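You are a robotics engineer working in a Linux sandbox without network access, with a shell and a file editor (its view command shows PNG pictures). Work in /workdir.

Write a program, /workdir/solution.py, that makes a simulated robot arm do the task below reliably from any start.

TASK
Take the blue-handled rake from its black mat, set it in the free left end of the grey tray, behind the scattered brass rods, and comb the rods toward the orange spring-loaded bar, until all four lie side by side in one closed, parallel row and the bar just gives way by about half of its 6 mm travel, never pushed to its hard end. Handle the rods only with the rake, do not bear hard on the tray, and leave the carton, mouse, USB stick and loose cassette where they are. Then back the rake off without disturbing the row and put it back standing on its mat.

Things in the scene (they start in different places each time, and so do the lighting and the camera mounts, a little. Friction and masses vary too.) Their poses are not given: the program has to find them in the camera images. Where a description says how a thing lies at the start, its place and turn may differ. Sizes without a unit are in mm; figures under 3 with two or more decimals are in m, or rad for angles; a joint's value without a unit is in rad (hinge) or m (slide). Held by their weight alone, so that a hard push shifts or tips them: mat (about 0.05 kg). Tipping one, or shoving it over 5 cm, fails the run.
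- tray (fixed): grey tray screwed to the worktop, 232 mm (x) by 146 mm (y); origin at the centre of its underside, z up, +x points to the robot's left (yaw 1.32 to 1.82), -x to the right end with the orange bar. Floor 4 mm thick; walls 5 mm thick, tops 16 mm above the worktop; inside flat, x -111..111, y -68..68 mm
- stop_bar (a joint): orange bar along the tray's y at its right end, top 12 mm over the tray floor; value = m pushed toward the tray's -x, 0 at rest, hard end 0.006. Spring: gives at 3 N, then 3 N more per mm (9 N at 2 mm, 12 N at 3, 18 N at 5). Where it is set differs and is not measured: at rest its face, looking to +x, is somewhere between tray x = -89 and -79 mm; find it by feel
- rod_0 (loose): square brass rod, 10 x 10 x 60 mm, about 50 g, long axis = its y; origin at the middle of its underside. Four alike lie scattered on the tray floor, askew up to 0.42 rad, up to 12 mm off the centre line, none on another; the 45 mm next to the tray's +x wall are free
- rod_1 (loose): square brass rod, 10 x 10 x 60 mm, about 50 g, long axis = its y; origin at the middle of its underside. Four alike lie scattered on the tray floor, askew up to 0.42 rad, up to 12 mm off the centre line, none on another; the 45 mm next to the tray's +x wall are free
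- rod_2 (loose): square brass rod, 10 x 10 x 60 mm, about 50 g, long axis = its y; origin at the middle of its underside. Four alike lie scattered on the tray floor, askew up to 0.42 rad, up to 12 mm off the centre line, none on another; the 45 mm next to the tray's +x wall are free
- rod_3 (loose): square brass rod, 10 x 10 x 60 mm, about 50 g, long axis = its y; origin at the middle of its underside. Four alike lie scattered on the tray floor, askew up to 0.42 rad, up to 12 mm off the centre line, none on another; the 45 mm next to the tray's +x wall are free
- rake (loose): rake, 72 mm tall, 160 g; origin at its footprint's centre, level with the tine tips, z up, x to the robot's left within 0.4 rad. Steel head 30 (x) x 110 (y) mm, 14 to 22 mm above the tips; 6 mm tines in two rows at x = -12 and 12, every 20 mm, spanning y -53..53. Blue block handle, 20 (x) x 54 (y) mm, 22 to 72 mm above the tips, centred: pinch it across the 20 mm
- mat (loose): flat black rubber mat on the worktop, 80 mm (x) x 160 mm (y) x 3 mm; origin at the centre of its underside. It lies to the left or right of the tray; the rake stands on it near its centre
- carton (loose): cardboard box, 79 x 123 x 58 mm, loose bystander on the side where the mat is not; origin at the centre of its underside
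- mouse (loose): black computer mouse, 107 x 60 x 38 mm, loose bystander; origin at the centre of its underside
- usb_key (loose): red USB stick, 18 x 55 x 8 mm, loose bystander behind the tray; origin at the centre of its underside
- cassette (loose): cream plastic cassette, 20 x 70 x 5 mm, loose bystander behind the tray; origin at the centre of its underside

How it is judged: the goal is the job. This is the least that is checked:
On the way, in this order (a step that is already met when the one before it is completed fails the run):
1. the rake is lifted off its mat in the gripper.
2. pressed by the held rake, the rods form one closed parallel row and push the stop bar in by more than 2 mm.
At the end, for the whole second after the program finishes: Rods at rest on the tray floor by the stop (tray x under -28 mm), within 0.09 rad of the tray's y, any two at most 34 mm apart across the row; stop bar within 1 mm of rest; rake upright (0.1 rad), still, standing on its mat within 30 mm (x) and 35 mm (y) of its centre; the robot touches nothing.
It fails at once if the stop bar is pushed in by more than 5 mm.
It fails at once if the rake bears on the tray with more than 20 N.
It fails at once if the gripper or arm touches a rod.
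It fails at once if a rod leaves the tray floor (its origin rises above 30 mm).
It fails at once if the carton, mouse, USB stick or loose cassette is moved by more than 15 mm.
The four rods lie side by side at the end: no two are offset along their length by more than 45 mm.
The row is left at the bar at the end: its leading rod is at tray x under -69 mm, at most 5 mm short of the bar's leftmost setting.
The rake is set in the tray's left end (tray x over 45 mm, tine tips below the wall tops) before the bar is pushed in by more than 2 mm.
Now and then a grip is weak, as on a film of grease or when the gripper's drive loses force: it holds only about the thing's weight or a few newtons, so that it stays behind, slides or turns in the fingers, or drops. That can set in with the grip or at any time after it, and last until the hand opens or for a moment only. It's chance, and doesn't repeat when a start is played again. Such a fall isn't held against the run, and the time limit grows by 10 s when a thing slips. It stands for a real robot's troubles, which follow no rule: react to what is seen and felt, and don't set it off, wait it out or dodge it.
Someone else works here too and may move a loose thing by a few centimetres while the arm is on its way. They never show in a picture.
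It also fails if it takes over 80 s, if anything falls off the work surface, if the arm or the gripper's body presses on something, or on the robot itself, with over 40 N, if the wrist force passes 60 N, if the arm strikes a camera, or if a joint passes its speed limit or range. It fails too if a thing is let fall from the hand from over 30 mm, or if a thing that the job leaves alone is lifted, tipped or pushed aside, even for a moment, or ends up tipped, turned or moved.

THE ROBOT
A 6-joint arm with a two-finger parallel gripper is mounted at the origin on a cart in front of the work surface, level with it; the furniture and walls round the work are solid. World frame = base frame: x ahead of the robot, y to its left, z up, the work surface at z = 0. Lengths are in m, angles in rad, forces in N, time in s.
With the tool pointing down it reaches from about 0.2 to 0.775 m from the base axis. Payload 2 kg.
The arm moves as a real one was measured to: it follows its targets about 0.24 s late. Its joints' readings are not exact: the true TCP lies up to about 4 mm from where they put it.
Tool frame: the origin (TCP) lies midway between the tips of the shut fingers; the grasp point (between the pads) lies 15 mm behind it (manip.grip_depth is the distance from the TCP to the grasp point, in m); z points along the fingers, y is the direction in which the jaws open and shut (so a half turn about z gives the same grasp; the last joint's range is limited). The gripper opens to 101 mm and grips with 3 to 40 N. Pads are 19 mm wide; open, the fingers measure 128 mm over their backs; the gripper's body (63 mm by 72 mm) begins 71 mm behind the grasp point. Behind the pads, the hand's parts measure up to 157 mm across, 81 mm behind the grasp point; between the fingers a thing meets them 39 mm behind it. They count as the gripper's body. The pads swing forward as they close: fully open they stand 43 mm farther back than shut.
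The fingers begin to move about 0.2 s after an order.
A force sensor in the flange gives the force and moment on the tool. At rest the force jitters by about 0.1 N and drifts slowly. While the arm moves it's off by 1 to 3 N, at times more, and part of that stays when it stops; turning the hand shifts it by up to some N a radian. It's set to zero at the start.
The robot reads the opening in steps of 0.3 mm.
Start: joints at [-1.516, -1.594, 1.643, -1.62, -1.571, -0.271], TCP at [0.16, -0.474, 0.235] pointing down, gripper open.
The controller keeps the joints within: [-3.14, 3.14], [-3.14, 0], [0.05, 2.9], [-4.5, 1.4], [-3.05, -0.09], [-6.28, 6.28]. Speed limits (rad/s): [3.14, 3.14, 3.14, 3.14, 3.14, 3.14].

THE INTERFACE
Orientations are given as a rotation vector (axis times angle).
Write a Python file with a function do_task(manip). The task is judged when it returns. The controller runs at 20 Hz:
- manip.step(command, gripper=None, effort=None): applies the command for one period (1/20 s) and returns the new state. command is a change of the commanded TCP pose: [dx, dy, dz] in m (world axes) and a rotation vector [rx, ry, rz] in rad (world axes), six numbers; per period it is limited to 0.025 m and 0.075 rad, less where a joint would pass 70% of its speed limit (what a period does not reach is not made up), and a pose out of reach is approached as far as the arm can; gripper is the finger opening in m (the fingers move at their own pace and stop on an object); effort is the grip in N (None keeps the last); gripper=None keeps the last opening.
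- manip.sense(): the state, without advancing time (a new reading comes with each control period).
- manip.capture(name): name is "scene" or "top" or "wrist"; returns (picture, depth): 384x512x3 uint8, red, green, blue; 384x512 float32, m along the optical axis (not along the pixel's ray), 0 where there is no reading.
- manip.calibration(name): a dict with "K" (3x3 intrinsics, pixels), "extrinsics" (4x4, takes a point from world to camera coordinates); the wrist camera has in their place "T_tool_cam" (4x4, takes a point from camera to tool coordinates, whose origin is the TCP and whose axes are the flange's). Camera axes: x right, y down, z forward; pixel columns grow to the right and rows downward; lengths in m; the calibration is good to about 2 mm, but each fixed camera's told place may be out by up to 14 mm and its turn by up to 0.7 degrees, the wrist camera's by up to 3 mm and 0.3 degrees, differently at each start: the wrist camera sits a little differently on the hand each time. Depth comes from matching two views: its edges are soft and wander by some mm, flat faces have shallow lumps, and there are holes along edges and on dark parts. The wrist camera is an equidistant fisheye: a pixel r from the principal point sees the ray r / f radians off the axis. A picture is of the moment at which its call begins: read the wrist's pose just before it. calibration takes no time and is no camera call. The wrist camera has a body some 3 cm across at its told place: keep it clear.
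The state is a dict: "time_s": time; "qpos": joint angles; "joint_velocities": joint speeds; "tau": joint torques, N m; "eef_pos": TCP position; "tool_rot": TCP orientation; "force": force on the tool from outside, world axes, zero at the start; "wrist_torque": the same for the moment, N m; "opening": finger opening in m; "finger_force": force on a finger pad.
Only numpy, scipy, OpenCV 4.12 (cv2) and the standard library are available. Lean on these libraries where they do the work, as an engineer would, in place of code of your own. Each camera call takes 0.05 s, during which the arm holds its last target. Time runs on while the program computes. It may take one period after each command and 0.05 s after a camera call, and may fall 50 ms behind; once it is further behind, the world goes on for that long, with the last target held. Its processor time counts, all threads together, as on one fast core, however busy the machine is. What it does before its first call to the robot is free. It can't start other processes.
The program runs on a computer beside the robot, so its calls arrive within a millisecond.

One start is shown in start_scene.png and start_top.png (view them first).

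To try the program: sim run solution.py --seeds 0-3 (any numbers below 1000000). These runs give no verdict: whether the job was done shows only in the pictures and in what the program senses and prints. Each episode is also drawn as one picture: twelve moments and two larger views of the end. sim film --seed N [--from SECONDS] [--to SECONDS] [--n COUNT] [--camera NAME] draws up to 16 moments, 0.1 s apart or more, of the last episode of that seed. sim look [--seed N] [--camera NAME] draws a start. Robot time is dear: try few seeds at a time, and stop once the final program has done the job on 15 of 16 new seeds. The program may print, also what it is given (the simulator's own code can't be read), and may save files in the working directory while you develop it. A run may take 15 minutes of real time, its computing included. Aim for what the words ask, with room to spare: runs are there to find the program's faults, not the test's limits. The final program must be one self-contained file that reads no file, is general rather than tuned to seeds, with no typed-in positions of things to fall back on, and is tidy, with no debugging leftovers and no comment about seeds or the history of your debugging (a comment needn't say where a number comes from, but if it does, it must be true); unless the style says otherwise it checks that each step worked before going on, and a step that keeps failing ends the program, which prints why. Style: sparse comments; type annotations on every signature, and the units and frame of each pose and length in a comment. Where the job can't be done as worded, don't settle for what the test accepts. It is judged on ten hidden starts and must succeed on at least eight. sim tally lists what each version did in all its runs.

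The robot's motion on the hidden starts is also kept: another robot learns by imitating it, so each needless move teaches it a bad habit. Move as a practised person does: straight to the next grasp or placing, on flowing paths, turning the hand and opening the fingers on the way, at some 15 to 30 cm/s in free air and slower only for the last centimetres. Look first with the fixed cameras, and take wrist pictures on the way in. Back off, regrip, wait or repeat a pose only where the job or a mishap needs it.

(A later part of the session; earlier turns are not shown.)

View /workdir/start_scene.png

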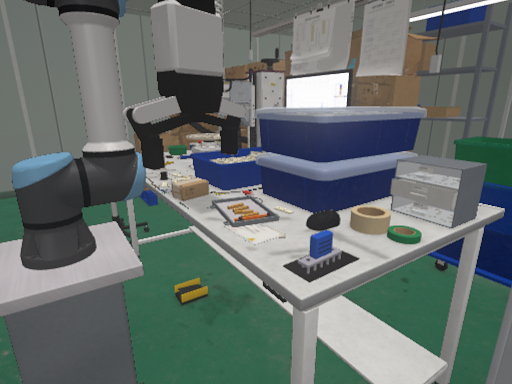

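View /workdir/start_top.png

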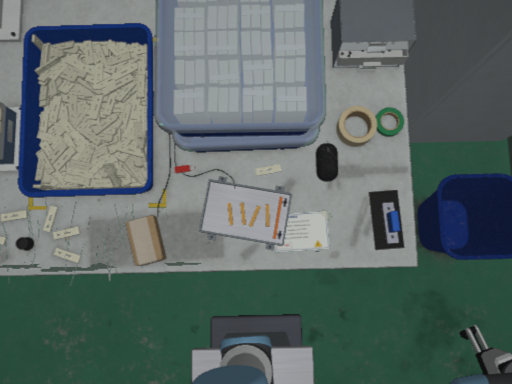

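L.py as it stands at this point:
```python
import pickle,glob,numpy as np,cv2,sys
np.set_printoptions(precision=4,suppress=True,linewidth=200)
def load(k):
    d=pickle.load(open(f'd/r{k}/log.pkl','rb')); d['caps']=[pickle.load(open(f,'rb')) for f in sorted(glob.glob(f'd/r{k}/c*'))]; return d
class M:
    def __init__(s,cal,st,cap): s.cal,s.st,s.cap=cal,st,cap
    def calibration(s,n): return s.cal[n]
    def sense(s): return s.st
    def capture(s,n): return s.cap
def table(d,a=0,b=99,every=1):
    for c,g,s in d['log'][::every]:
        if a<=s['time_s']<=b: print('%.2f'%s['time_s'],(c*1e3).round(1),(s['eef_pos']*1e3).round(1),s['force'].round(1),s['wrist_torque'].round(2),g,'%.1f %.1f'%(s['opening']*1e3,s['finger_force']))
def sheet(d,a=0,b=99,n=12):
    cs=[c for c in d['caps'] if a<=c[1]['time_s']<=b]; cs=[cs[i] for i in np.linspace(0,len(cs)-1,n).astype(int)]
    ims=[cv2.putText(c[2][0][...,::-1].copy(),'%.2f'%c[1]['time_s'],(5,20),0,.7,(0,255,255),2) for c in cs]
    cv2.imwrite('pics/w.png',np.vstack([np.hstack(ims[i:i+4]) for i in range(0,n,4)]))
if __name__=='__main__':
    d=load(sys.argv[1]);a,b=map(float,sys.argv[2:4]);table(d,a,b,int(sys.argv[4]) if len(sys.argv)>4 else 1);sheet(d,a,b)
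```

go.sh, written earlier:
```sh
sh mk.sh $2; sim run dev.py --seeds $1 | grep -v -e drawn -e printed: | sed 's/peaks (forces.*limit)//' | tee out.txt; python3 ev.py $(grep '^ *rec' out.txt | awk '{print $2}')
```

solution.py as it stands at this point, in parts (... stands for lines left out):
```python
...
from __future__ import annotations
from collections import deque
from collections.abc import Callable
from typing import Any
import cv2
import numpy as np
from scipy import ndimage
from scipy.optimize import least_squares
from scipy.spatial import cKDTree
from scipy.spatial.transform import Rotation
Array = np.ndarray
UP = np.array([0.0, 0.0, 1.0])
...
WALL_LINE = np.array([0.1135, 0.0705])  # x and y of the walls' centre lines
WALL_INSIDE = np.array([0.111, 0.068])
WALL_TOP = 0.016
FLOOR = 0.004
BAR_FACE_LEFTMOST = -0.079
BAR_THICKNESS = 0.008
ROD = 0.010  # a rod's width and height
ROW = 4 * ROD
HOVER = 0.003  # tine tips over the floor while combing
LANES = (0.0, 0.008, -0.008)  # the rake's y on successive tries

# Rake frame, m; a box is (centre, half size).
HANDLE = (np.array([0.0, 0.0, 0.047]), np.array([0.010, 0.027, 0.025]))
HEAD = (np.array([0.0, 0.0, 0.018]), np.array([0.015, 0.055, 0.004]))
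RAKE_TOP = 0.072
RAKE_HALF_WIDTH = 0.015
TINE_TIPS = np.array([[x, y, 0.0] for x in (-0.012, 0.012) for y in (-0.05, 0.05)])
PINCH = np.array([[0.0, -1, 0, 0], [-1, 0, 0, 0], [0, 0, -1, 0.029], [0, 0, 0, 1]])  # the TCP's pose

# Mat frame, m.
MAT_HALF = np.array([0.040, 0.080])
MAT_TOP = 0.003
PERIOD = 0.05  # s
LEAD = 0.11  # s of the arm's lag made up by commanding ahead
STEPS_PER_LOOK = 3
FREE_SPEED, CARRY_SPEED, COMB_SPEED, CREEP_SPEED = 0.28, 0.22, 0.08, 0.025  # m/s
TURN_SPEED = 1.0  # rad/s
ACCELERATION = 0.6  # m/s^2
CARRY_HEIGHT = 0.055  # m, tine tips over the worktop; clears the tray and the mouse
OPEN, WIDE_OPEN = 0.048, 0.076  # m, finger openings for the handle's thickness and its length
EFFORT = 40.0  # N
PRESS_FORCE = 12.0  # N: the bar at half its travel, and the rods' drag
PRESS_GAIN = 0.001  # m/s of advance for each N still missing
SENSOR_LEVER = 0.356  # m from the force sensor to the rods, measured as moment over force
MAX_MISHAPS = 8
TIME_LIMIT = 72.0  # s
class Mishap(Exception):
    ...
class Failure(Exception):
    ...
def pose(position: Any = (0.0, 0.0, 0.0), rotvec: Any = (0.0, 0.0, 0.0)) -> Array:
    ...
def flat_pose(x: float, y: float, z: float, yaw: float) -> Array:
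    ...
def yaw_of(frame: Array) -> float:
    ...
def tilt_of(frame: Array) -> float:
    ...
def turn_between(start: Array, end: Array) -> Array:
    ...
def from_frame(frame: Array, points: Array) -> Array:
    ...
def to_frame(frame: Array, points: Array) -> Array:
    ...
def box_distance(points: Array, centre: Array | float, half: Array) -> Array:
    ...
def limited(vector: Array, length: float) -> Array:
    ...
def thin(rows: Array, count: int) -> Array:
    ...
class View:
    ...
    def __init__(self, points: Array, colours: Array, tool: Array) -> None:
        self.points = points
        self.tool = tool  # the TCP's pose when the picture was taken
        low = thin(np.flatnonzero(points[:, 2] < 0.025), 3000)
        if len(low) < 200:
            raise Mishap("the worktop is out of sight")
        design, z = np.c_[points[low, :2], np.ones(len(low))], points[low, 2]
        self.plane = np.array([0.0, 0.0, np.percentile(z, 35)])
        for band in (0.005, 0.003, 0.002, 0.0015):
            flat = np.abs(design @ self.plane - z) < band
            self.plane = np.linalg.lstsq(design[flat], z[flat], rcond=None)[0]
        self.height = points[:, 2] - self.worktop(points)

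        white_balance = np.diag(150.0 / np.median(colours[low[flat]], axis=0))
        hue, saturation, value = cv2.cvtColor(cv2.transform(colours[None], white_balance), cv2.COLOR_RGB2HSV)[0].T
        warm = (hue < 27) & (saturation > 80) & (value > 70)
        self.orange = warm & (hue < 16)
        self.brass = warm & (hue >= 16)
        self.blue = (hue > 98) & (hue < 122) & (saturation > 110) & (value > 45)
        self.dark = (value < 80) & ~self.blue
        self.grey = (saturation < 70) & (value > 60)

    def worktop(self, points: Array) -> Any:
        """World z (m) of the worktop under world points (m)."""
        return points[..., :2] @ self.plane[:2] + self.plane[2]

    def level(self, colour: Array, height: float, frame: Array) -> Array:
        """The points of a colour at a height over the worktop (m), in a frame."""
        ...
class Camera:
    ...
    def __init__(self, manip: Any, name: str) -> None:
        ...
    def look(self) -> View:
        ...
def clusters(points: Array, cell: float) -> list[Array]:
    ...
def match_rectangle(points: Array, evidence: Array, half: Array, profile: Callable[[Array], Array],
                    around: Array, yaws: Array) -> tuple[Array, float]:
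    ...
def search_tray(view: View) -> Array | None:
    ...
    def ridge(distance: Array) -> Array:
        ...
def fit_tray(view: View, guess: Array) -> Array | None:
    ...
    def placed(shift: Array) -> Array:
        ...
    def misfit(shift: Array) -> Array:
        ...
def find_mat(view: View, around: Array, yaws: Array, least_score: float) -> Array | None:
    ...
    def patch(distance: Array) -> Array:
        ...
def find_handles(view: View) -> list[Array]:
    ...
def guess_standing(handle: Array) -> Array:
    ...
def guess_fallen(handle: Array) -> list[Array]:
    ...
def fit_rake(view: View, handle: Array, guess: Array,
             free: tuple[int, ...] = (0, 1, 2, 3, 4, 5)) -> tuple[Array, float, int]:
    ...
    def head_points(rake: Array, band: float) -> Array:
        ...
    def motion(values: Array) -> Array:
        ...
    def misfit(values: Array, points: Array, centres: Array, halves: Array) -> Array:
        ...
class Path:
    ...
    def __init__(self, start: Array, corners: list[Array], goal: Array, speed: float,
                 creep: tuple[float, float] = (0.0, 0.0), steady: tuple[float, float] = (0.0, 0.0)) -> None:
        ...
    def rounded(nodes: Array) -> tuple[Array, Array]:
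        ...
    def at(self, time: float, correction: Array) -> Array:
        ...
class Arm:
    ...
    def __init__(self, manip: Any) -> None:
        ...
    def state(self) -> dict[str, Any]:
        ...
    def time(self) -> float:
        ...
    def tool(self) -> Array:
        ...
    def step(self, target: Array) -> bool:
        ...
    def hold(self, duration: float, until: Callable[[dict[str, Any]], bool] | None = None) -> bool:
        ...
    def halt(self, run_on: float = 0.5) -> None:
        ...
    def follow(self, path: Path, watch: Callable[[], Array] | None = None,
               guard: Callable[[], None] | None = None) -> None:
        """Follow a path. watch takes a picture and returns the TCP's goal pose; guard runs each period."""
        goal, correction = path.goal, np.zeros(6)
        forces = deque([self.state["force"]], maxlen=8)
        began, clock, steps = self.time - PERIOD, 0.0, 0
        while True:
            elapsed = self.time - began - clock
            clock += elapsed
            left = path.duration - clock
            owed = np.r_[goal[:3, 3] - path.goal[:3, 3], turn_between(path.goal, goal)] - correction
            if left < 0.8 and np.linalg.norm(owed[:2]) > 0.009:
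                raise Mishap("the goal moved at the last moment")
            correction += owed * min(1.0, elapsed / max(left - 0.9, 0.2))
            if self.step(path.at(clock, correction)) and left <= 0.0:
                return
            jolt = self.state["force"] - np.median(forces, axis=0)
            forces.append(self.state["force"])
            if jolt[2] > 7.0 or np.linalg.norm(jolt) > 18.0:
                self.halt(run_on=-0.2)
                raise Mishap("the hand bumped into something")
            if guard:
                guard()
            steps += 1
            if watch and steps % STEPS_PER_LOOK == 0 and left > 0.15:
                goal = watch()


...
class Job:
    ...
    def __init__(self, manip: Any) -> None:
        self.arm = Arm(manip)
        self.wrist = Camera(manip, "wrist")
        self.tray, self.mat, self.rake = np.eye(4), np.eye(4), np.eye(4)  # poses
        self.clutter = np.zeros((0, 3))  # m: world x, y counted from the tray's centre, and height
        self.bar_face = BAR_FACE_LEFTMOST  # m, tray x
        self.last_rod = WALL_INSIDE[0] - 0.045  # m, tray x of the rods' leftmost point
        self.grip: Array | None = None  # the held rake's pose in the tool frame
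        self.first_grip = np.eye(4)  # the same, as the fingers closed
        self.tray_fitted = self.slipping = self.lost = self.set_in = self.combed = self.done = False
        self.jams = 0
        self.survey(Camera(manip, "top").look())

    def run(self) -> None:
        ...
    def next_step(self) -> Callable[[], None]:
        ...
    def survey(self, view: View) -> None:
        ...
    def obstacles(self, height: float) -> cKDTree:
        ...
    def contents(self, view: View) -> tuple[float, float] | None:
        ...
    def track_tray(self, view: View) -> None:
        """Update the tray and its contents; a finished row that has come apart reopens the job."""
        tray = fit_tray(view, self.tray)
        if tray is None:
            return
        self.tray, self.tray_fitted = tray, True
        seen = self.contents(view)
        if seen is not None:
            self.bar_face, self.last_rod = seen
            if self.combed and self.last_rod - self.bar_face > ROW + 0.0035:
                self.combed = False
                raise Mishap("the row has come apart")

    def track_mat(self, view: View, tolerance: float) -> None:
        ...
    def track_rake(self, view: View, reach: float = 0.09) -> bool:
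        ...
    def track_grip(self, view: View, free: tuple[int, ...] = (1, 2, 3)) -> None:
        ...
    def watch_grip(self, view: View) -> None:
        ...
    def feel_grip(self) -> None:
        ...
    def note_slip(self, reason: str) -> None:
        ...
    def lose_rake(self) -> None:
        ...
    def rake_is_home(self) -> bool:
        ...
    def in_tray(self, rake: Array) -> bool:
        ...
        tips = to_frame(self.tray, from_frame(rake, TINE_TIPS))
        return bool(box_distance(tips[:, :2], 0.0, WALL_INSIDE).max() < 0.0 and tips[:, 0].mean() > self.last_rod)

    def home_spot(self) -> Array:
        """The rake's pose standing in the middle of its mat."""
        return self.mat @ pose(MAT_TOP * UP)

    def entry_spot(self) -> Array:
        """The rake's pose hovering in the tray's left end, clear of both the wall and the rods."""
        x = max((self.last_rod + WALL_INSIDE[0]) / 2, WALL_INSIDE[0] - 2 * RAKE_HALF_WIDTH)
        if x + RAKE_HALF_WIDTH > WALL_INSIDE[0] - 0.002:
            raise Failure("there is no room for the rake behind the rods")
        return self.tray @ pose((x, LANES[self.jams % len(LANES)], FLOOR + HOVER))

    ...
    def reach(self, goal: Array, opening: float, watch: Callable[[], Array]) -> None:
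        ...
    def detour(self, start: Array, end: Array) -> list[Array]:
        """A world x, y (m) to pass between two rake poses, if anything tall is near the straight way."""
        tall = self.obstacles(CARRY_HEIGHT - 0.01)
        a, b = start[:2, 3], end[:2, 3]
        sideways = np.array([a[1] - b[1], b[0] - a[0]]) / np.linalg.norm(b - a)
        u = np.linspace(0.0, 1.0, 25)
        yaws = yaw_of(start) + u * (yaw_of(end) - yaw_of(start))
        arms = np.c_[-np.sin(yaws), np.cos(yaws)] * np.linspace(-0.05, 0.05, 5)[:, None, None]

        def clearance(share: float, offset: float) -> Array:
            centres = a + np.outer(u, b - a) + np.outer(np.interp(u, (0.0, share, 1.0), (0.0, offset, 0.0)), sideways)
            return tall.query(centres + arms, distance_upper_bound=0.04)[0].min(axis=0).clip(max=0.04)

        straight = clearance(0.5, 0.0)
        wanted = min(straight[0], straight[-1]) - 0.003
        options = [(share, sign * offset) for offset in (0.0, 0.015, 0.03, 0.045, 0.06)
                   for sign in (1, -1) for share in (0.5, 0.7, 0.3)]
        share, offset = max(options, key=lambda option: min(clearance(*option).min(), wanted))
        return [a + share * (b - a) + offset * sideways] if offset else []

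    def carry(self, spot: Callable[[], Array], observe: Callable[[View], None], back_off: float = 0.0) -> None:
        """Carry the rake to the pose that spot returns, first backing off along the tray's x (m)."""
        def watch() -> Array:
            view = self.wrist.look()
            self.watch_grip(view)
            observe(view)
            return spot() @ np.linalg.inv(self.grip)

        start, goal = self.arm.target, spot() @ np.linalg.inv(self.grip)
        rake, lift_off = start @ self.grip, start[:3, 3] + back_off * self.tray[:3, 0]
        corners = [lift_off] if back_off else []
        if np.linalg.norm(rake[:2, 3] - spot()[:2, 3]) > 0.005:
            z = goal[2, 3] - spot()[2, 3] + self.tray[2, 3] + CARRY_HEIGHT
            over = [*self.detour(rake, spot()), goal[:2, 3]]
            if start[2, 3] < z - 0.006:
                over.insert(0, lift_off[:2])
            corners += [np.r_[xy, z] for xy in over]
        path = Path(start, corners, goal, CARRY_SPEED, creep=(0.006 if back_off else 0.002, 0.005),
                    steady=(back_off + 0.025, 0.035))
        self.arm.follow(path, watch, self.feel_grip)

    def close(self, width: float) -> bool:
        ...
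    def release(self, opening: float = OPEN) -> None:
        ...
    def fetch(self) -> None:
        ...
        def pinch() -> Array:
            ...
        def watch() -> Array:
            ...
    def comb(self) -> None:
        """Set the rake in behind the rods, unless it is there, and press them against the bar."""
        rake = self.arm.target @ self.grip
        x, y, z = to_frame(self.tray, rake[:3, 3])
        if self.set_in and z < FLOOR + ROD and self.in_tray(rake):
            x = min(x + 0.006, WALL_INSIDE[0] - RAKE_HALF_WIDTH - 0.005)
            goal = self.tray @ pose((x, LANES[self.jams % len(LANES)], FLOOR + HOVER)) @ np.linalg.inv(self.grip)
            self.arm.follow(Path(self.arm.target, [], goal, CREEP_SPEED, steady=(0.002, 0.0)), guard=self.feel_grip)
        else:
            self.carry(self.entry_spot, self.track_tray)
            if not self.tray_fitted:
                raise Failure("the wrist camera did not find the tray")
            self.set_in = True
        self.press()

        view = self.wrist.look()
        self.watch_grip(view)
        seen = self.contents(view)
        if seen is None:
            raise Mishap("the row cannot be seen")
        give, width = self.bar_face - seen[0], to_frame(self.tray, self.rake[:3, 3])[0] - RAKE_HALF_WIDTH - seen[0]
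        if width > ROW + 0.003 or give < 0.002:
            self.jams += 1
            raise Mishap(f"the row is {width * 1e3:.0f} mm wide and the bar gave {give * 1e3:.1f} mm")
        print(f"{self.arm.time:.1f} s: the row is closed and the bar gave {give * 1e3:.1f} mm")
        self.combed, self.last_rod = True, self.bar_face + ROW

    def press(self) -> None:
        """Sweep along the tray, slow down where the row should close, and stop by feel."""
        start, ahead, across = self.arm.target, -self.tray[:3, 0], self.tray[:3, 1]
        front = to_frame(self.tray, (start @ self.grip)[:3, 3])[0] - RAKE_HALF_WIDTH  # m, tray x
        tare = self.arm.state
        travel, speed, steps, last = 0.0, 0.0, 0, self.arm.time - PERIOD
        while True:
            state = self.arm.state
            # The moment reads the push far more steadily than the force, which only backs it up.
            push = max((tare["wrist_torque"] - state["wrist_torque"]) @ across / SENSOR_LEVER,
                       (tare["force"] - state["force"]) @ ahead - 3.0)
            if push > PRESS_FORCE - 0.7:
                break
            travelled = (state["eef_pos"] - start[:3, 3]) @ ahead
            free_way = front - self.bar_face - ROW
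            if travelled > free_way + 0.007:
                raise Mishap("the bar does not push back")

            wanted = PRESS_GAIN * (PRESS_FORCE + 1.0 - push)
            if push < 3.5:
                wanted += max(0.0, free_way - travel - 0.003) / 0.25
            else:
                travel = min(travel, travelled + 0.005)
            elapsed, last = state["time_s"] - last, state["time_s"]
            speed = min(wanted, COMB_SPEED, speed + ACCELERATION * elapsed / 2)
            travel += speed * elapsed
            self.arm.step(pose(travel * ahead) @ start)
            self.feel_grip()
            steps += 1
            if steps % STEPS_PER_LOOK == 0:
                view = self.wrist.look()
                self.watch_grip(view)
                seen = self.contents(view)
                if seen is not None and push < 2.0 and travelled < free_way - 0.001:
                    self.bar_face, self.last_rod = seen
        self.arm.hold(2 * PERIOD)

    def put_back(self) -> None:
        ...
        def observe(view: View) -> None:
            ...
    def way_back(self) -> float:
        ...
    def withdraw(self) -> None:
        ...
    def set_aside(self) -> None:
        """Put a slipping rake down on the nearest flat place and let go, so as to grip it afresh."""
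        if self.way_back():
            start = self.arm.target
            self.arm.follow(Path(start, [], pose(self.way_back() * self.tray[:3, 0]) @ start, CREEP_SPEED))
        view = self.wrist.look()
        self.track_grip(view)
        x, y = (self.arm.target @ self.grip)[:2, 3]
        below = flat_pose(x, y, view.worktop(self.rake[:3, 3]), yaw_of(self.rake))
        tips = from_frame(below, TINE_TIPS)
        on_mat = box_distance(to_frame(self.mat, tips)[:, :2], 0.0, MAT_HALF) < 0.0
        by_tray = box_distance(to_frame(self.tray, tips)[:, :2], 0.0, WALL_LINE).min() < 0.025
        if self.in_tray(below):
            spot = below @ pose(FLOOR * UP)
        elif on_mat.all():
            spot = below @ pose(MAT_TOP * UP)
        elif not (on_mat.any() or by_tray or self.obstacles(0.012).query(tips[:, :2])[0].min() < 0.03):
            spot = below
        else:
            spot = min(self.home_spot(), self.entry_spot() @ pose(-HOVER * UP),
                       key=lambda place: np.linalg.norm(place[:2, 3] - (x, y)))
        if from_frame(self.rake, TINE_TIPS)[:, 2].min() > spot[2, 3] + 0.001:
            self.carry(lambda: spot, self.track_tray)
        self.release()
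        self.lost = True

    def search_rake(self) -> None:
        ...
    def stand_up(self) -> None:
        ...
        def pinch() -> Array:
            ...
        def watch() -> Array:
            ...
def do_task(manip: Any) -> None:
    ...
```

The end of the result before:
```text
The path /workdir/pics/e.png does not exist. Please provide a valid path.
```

```bash
cd /workdir; cat > t3.py <<'E'
from L import *
from solution import *
o=[]
for k,ts in (('5409',(1,1.6,2.2,3.3)),('8906',(5,7,9,10.3))):
    d=load(k); n,s,cap=d['caps'][0]; v=Camera(M(d['cal'],s,cap),'top').look(); tr=search_tray(v); print(tr[:2,3],yaw_of(tr))
    for n,s,cap in d['caps'][1:]:
        v=Camera(M(d['cal'],s,cap),n).look(); t=fit_tray(v,tr)
        if t is None: continue
        tr=t; b=v.level(v.brass,.014,tr); b=b[box_distance(b[:,:2],0,WALL_INSIDE)<0]
        if k=='5409': print(round(s['time_s'],2),tr[:2,3],yaw_of(tr),len(b),np.percentile(b[:,0],[90,99.3]))
    row=[]
    for t in ts:
        n,s,cap=min(d['caps'],key=lambda c:abs(c[1]['time_s']-t)); row.append(cap[0][...,::-1])
    o.append(np.hstack(row))
cv2.imwrite('pics/w.png',np.vstack(o))
# hue statistics of bar and rods in every recorded run
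import solution,os
for k in sorted(os.listdir('d')):
    if k[0]!='r':continue
    d=load(k[1:]); n,s,cap=d['caps'][0]; tr=search_tray(Camera(M(d['cal'],s,cap),'top').look())
    keep={}; oc=cv2.cvtColor
    def spy(a,b): keep['h']=oc(a,b); return keep['h']
    cv2.cvtColor=spy
    out=[]
    for n,s,cap in d['caps'][1:]:
        if n!='wrist': continue
        v=Camera(M(d['cal'],s,cap),n).look(); t=fit_tray(v,tr)
        if t is None: continue
        tr=t; q=to_frame(tr,v.points); m=(v.brass|v.orange)&(box_distance(q[:,:2],0,WALL_INSIDE)<0)&(v.height>.0115)
        out.append(keep['h'][0][m])
    cv2.cvtColor=oc
    h=np.concatenate(out); print(k,(np.bincount(h[:,0],minlength=27)[6:]*100/len(h)).round().astype(int),np.percentile(h[:,1],[5,50]))
E
python3 t3.py
```

View /workdir/pics/w.png

```text
[0.4649 0.0082] 1.3393677553663252
1.25 [0.4828 0.0043] 1.3264810165665026 128 [0.0661 0.0845]
1.45 [0.4835 0.0037] 1.3309979863542245 157 [0.0624 0.0819]
1.65 [0.4835 0.0034] 1.3311256743023927 190 [0.0655 0.085 ]
1.85 [0.4838 0.0038] 1.3307655233387323 210 [0.0647 0.0842]
2.05 [0.4842 0.0029] 1.3308715828502309 240 [0.0705 0.0892]
2.25 [0.4843 0.0031] 1.3288819777620096 271 [0.0674 0.0842]
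2.45 [0.4846 0.0034] 1.3287873527304668 302 [0.0671 0.0841]
3.25 [0.4849 0.0035] 1.3278347073854588 371 [0.0634 0.0812]
[0.5081 0.0236] 1.4165106125091822
r1146 [ 0  0  1  2  3  3  5 11  5  1  0  1  5 46 17  0  0  0  0  0  0] [116. 147.]
r1399 [ 0  0  1  1  1  2  5 15  5  1  0  1  2 24 41  1  0  0  0  0  0] [142. 165.]
r1674 [ 0  0  0  2  4  7 16  4  0  0  0  0  1 31 34  0  0  0  0  0  0] [129. 156.]
r3927 [ 0  0  0  1  1  1  3  9 17  1  1  2 35 28  0  0  0  0  0  0  0] [145. 166.]
r476 [ 0  0  1  1  1  3 17  4  0  0  0  1  2 22 48  1  0  0  0  0  0] [147. 167.]
r5409 [ 0  0  1  2  3  5 22  4  0  0  0  0  3 21 39  0  0  0  0  0  0] [120. 165.]
r6329 [ 0  0  1  1  1  2 15  8  1  0  1  1  8 61  2  0  0  0  0  0  0] [147. 167.]
r7028 [ 0  0  1  1  1  3 18  2  1  0  0  1  2 42 26  0  0  0  0  0  0] [143. 163.]
r8415 [ 0  0  0  0  1  1  2  9 12  1  1  0  1  8 60  4  0  0  0  0  0] [143. 162.]
r8906 [ 0  0  0  0  0  1  2  4  5  7  8  1  1  2 53 15  0  0  0  0  0] [143. 163.]
r9174 [ 0  0  1  2  3  3  9  9  5  2  1  1  4 42 17  0  0  0  0  0  0] [132. 161.]
r9688 [ 0  0  0  0  1  2  5  4  9  7  2  1  1 11 54  1  0  0  0  0  0] [146. 166.]
```

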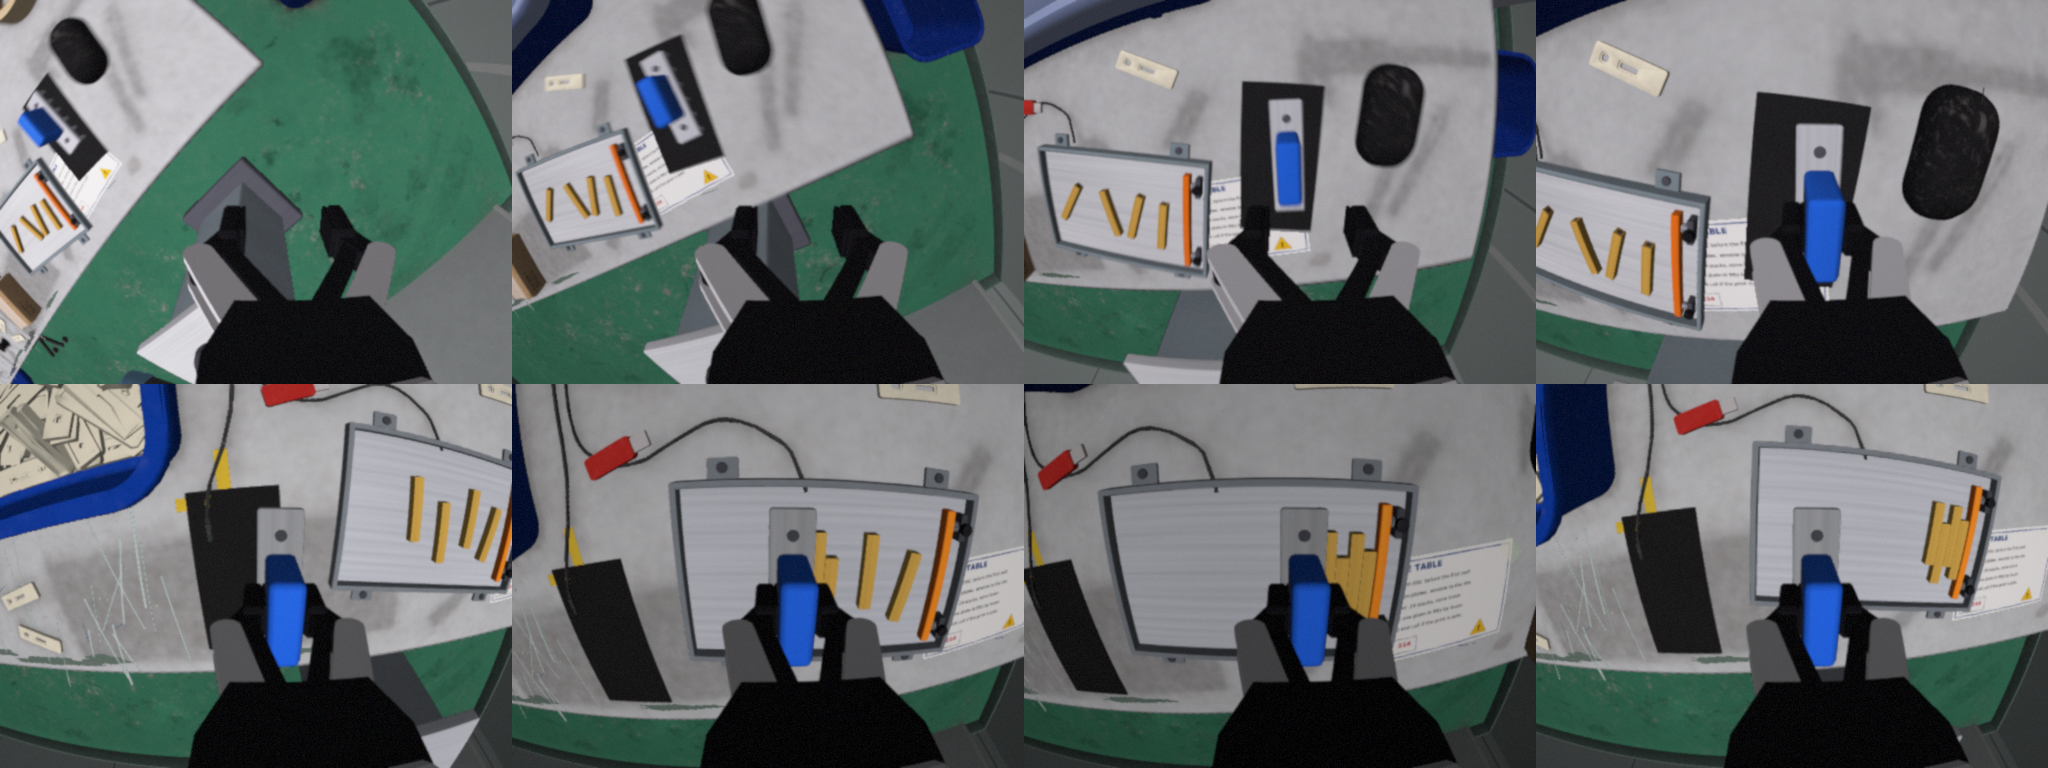

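```bash
cd /workdir; cat > t4.py <<'E'
from L import *
from solution import *
import os,pickle
def orth(img,T,K,tr,fish,z=.014):
    X,Y=np.meshgrid(np.arange(.125,-.125,-.0005),np.arange(-.08,.08,.0005))
    q=to_frame(T,from_frame(tr,np.stack([X,Y,0*X+z],-1))); r=np.hypot(q[...,0],q[...,1]); th=np.arctan2(r,q[...,2]) if fish else r/q[...,2]
    im=cv2.remap(img,(K[0,2]+K[0,0]*th*q[...,0]/r).astype('f4'),(K[1,2]+K[0,0]*th*q[...,1]/r).astype('f4'),cv2.INTER_CUBIC)[...,::-1].copy()
    return cv2.line(im,(118,0),(118,320),(0,0,255))
if __name__=='__main__':
  o=[]
  for k in sorted(os.listdir('d')):
    if k[0]!='r':continue
    d=load(k[1:]); n,s,cap=d['caps'][0]; v=Camera(M(d['cal'],s,cap),'top').look(); tr=search_tray(v); tr[2,3]=v.worktop(tr[:3,3])
    o.append(cv2.putText(orth(cap[0],np.linalg.inv(d['cal']['top']['extrinsics']),d['cal']['top']['K'],tr,0),k,(5,20),0,.7,(0,255,255),2))
  cv2.imwrite('pics/w.png',np.vstack([np.hstack(o[i:i+4]) for i in range(0,12,4)]))
E
python3 t4.py
```

View /workdir/pics/w.png

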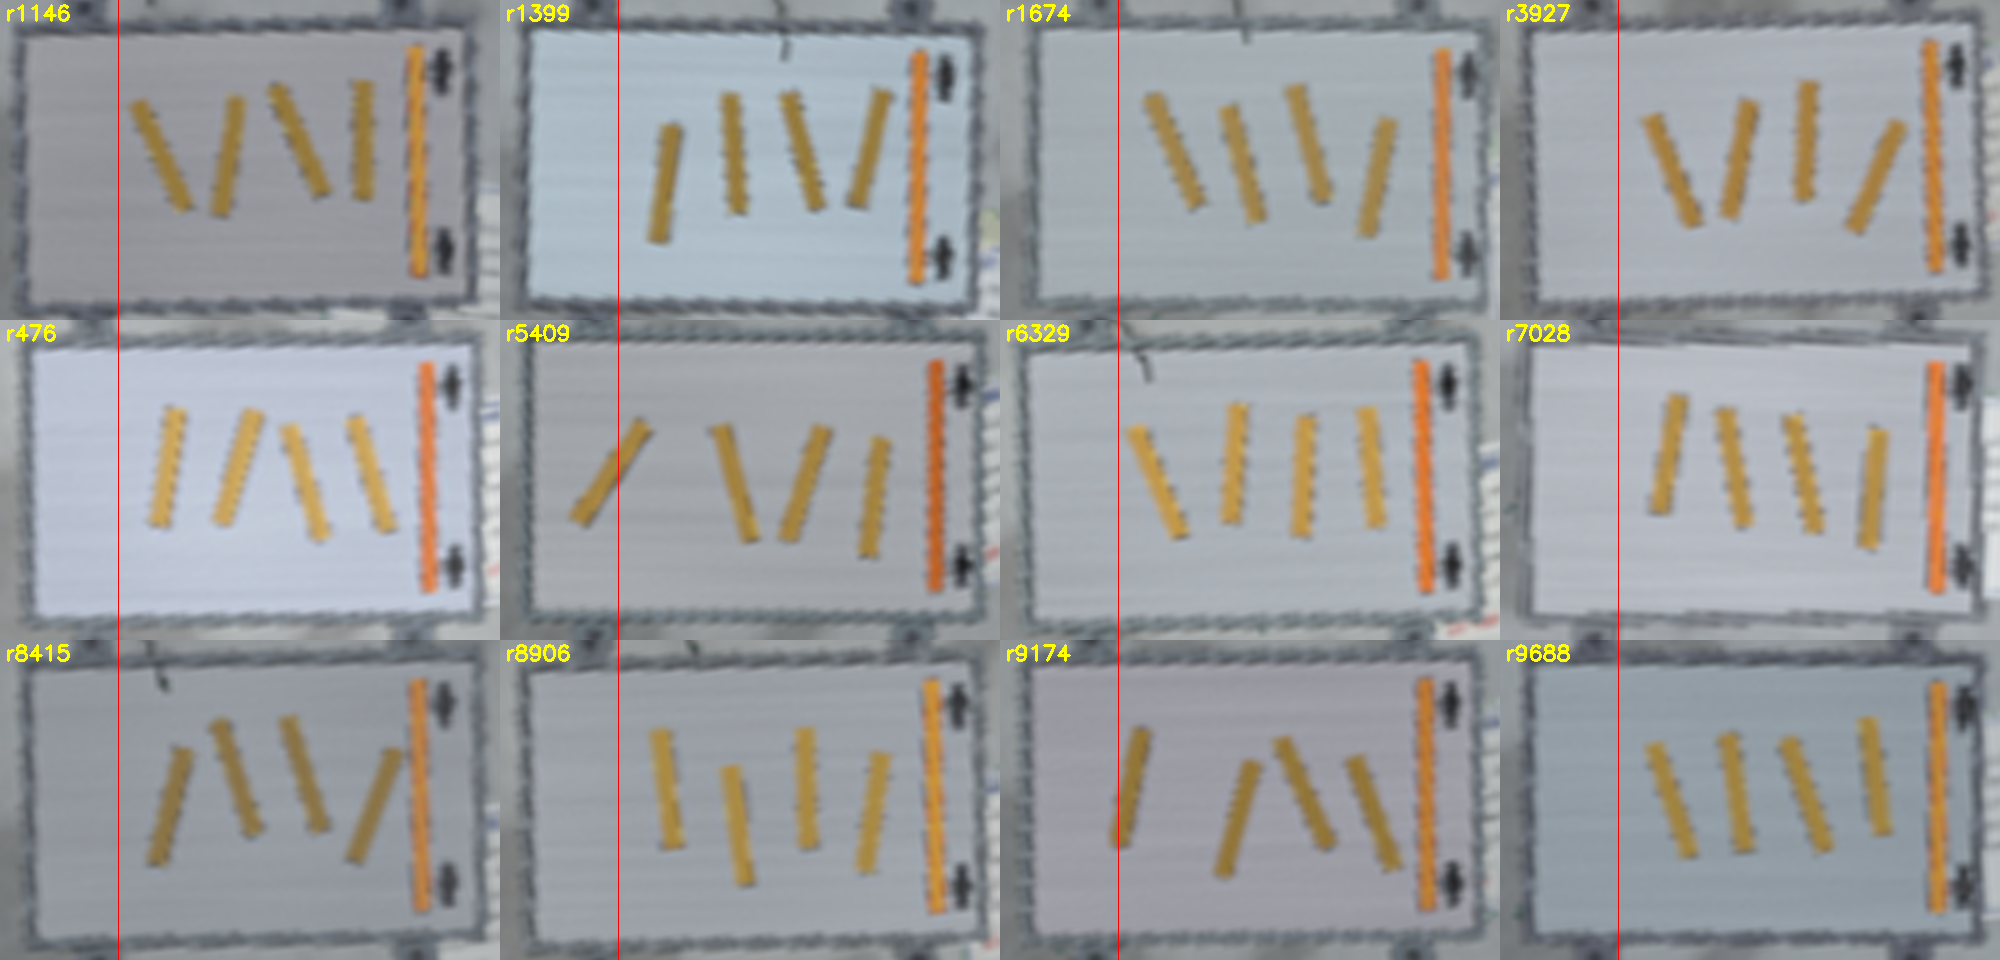

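```bash
cd /workdir; cat > rp.py <<'E'
s=open('solution.py').read()
def rep(a,b):
    global s
    assert s.count(a)==1,(s.count(a),a)
    s=s.replace(a,b)
def save(): open('solution.py','w').write(s)
E
python3 - <<'E'
from rp import *
import rp
a=rp.s.index("        white_balance ="); b=rp.s.index("    def worktop(")
rep(rp.s[a:b],'''        balanced = (colours / np.median(colours[low[flat]], axis=0)).astype(np.float32)  # the worktop is 1, 1, 1
        hue, saturation, value = cv2.cvtColor(balanced[None], cv2.COLOR_RGB2HSV)[0].T
        warm = (hue < 54) & (saturation > 0.32) & (value > 0.45)
        self.orange = warm & (hue < 33)
        self.brass = warm & (hue >= 33)
        self.blue = (hue > 196) & (hue < 244) & (saturation > 0.43) & (value > 0.3)
        self.dark = (value < 0.53) & ~self.blue
        self.grey = (saturation < 0.28) & (value > 0.4)

''')
rep('''LANES = (0.0, 0.008, -0.008)  # the rake's y on successive tries
''','''LANES = (0.0, 0.008, -0.008)  # the rake's y on successive tries
FREE_END = 0.066  # x beyond which there should be no rod
CRAMPED = 0.072  # x of a rod that leaves too little room to set the rake in upright
LEAN = 0.5  # rad; lifts the rear tines over the wall while the front ones are behind the rods
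''')
rep("self.last_rod = WALL_INSIDE[0] - 0.045  # m, tray x of the rods' leftmost point","self.last_rod = FREE_END  # m, tray x that no rod reaches beyond")
rep('''            self.bar_face, self.last_rod = seen
            if self.combed and self.last_rod - self.bar_face > ROW + 0.0035:
''','''            self.bar_face, self.last_rod = seen[0], max(self.last_rod, seen[1] + 0.001)
            if self.combed and seen[1] - seen[0] > ROW + 0.0035:
''')
a=rp.s.index("    def entry_spot("); b=rp.s.index("    # Ways")
rep(rp.s[a:b],'''    def hover_spot(self, x: float) -> Array:
        """The rake's pose just over the tray's floor at a tray x (m)."""
        return self.tray @ pose((x, LANES[self.jams % len(LANES)], FLOOR + HOVER))

    def entry_spot(self) -> Array:
        """The rake's pose in the tray's left end, between the wall and the rods; leaning if that is cramped."""
        middle = (self.last_rod + WALL_INSIDE[0]) / 2
        if self.last_rod < CRAMPED:
            return self.hover_spot(max(middle, WALL_INSIDE[0] - 2 * RAKE_HALF_WIDTH))
        front_row = self.hover_spot(min(middle + 0.002, WALL_INSIDE[0] - 0.006))
        return front_row @ pose(0.003 * UP, (0.0, -LEAN, 0.0)) @ pose((TINE_TIPS[:, 0].max(), 0.0, 0.0))

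''')
a=rp.s.index("    def comb("); b=rp.s.index("        self.press()\n")
rep(rp.s[a:b],'''    def enter(self) -> None:
        """Set the rake in the tray's left end; from a leaning start, nudge the last rod on and come upright."""
        self.carry(self.entry_spot, self.track_tray)
        if not self.tray_fitted:
            raise Failure("the wrist camera did not find the tray")
        if self.last_rod > WALL_INSIDE[0] - 0.009:
            raise Failure("there is no room for the tines behind the rods")
        start = self.arm.target
        if tilt_of(start @ self.grip) > LEAN / 2:
            x = FREE_END - 0.008
            goal = self.hover_spot(x) @ np.linalg.inv(self.grip)
            path = Path(start, [start[:3, 3] - 0.028 * self.tray[:3, 0]], goal, COMB_SPEED / 2, steady=(0.018, 0.0))
            self.arm.follow(path, guard=self.feel_grip)
            self.last_rod = x - RAKE_HALF_WIDTH
        self.set_in = True

    def comb(self) -> None:
        """Bring the rake behind the rods, press them against the bar and check the row."""
        rake = self.arm.target @ self.grip
        x, _, z = to_frame(self.tray, rake[:3, 3])
        if self.set_in and z < FLOOR + ROD and self.in_tray(rake):
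            goal = self.hover_spot(min(x + 0.008, FREE_END + RAKE_HALF_WIDTH + 0.007)) @ np.linalg.inv(self.grip)
            self.arm.follow(Path(self.arm.target, [], goal, CREEP_SPEED, steady=(0.004, 0.0)), guard=self.feel_grip)
        else:
            self.enter()
''')
rep('''                if seen is not None and push < 2.0 and travelled < free_way - 0.001:
                    self.bar_face, self.last_rod = seen
''','''                if seen is not None and push < 2.0 and travelled < free_way - 0.001:
                    self.bar_face = seen[0]
''')
rep('''            free_way = front - self.bar_face - ROW
''','''            free_way, self.last_rod = front - self.bar_face - ROW, front - travelled
''')
rep("if left < 0.8 and np.linalg.norm(owed[:2]) > 0.009:","if left < 0.8 and (np.linalg.norm(owed[:2]) > 0.009 or np.linalg.norm(owed[3:]) > 0.25):")
rep('''            spot = min(self.home_spot(), self.entry_spot() @ pose(-HOVER * UP),
                       key=lambda place: np.linalg.norm(place[:2, 3] - (x, y)))
''','''            places = [self.home_spot()]
            if self.last_rod < CRAMPED:
                places.append(self.entry_spot() @ pose(-HOVER * UP))
            spot = min(places, key=lambda place: np.linalg.norm(place[:2, 3] - (x, y)))
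''')
rep("z = goal[2, 3] - spot()[2, 3] + self.tray[2, 3] + CARRY_HEIGHT","z = self.tray[2, 3] + CARRY_HEIGHT + self.grip[2, 3]")
rep("        if np.linalg.norm(rake[:2, 3] - spot()[:2, 3]) > 0.005:","        if np.linalg.norm(start[:2, 3] - goal[:2, 3]) > 0.005:")
rep("        sideways = np.array([a[1] - b[1], b[0] - a[0]]) / np.linalg.norm(b - a)","        sideways = np.array([a[1] - b[1], b[0] - a[0]]) / (np.linalg.norm(b - a) + 1e-9)")
save()
E
sed -i 's/np.bincount(h\[:,0\],minlength=27)\[6:\]/np.bincount((h[:,0]\/2).astype(int),minlength=27)[6:]/' t3.py; python3 t3.py | tail -12
sed -i 's/^    n,s,cap=d\[.caps.\]\[-1\]/    if last is None: continue\n&/' ev.py
sh go.sh 11; python3 L.py 5409 4 9 100
```

View /workdir/pics/w.png

```text
r1146 [ 0  0  1  3  3  4  8  9  2  1  1  2 18 48  1  0  0  0  0  0  0] [0.4568 0.5783]
r1399 [ 0  0  1  1  1  3 10 12  2  0  0  1  6 52  9  0  0  0  0  0  0] [0.5586 0.6475]
r1674 [ 0  0  1  3  5 12 11  1  0  0  0  0  6 56  4  0  0  0  0  0  0] [0.5037 0.6119]
r3927 [ 0  0  0  1  1  2  5 17  7  0  1  6 55  4  0  0  0  0  0  0  0] [0.57  0.651]
r476 [ 0  1  1  1  1  8 14  1  0  0  0  1  4 56 12  0  0  0  0  0  0] [0.5762 0.6556]
r5409 [ 0  1  1  2  4  8 20  0  0  0  0  1  6 51  4  0  0  0  0  0  0] [0.4702 0.6457]
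r6329 [ 0  0  1  1  1  4 19  1  0  0  1  2 44 25  0  0  0  0  0  0  0] [0.5757 0.6546]
r7028 [ 0  0  1  1  1 15  7  1  1  0  0  1  9 60  1  0  0  0  0  0  0] [0.5609 0.6383]
r8415 [ 0  0  0  0  1  1  5 14  4  1  1  1  2 41 29  0  0  0  0  0  0] [0.5603 0.6345]
r8906 [ 0  0  0  0  0  1  3  5  4 11  2  1  1 12 57  1  0  0  0  0  0] [0.5635 0.6393]
r9174 [ 0  0  1  2  3  5 12  7  3  1  1  2 14 47  1  0  0  0  0  0  0] [0.5163 0.632 ]
r9688 [ 0  0  0  1  1  4  5  6 10  4  1  1  2 51 13  0  0  0  0  0  0] [0.5739 0.6518]
seed 11: ran (15.35 s)
  : {'wrist_N': 12.42, 'joint_speed': 0.24}
    2.1 s: the rake is not where it was
    10.6 s: the row is closed and the bar gave 2.9 mm
    Done: the rods lie in a closed row at the bar and the rake stands on its mat.
    rec 5409 end 14.05
1 run
5409 T 14.0 peak push 12.4 row@11.6 w 33.9 gap -0.8 stagger 8 bar -86.6 rake in mat [0. 0. 3.] tilt 0.011 tray [0.484 0.003] 1.33 mat [ 0.519 -0.195]
6.60 [507.5 102.1  43.2] [507.5 101.3  50. ] [ 1.7 -1.5 -2.4] [-1.04  0.26 -0.01] 0.0 19.3 36.1
```

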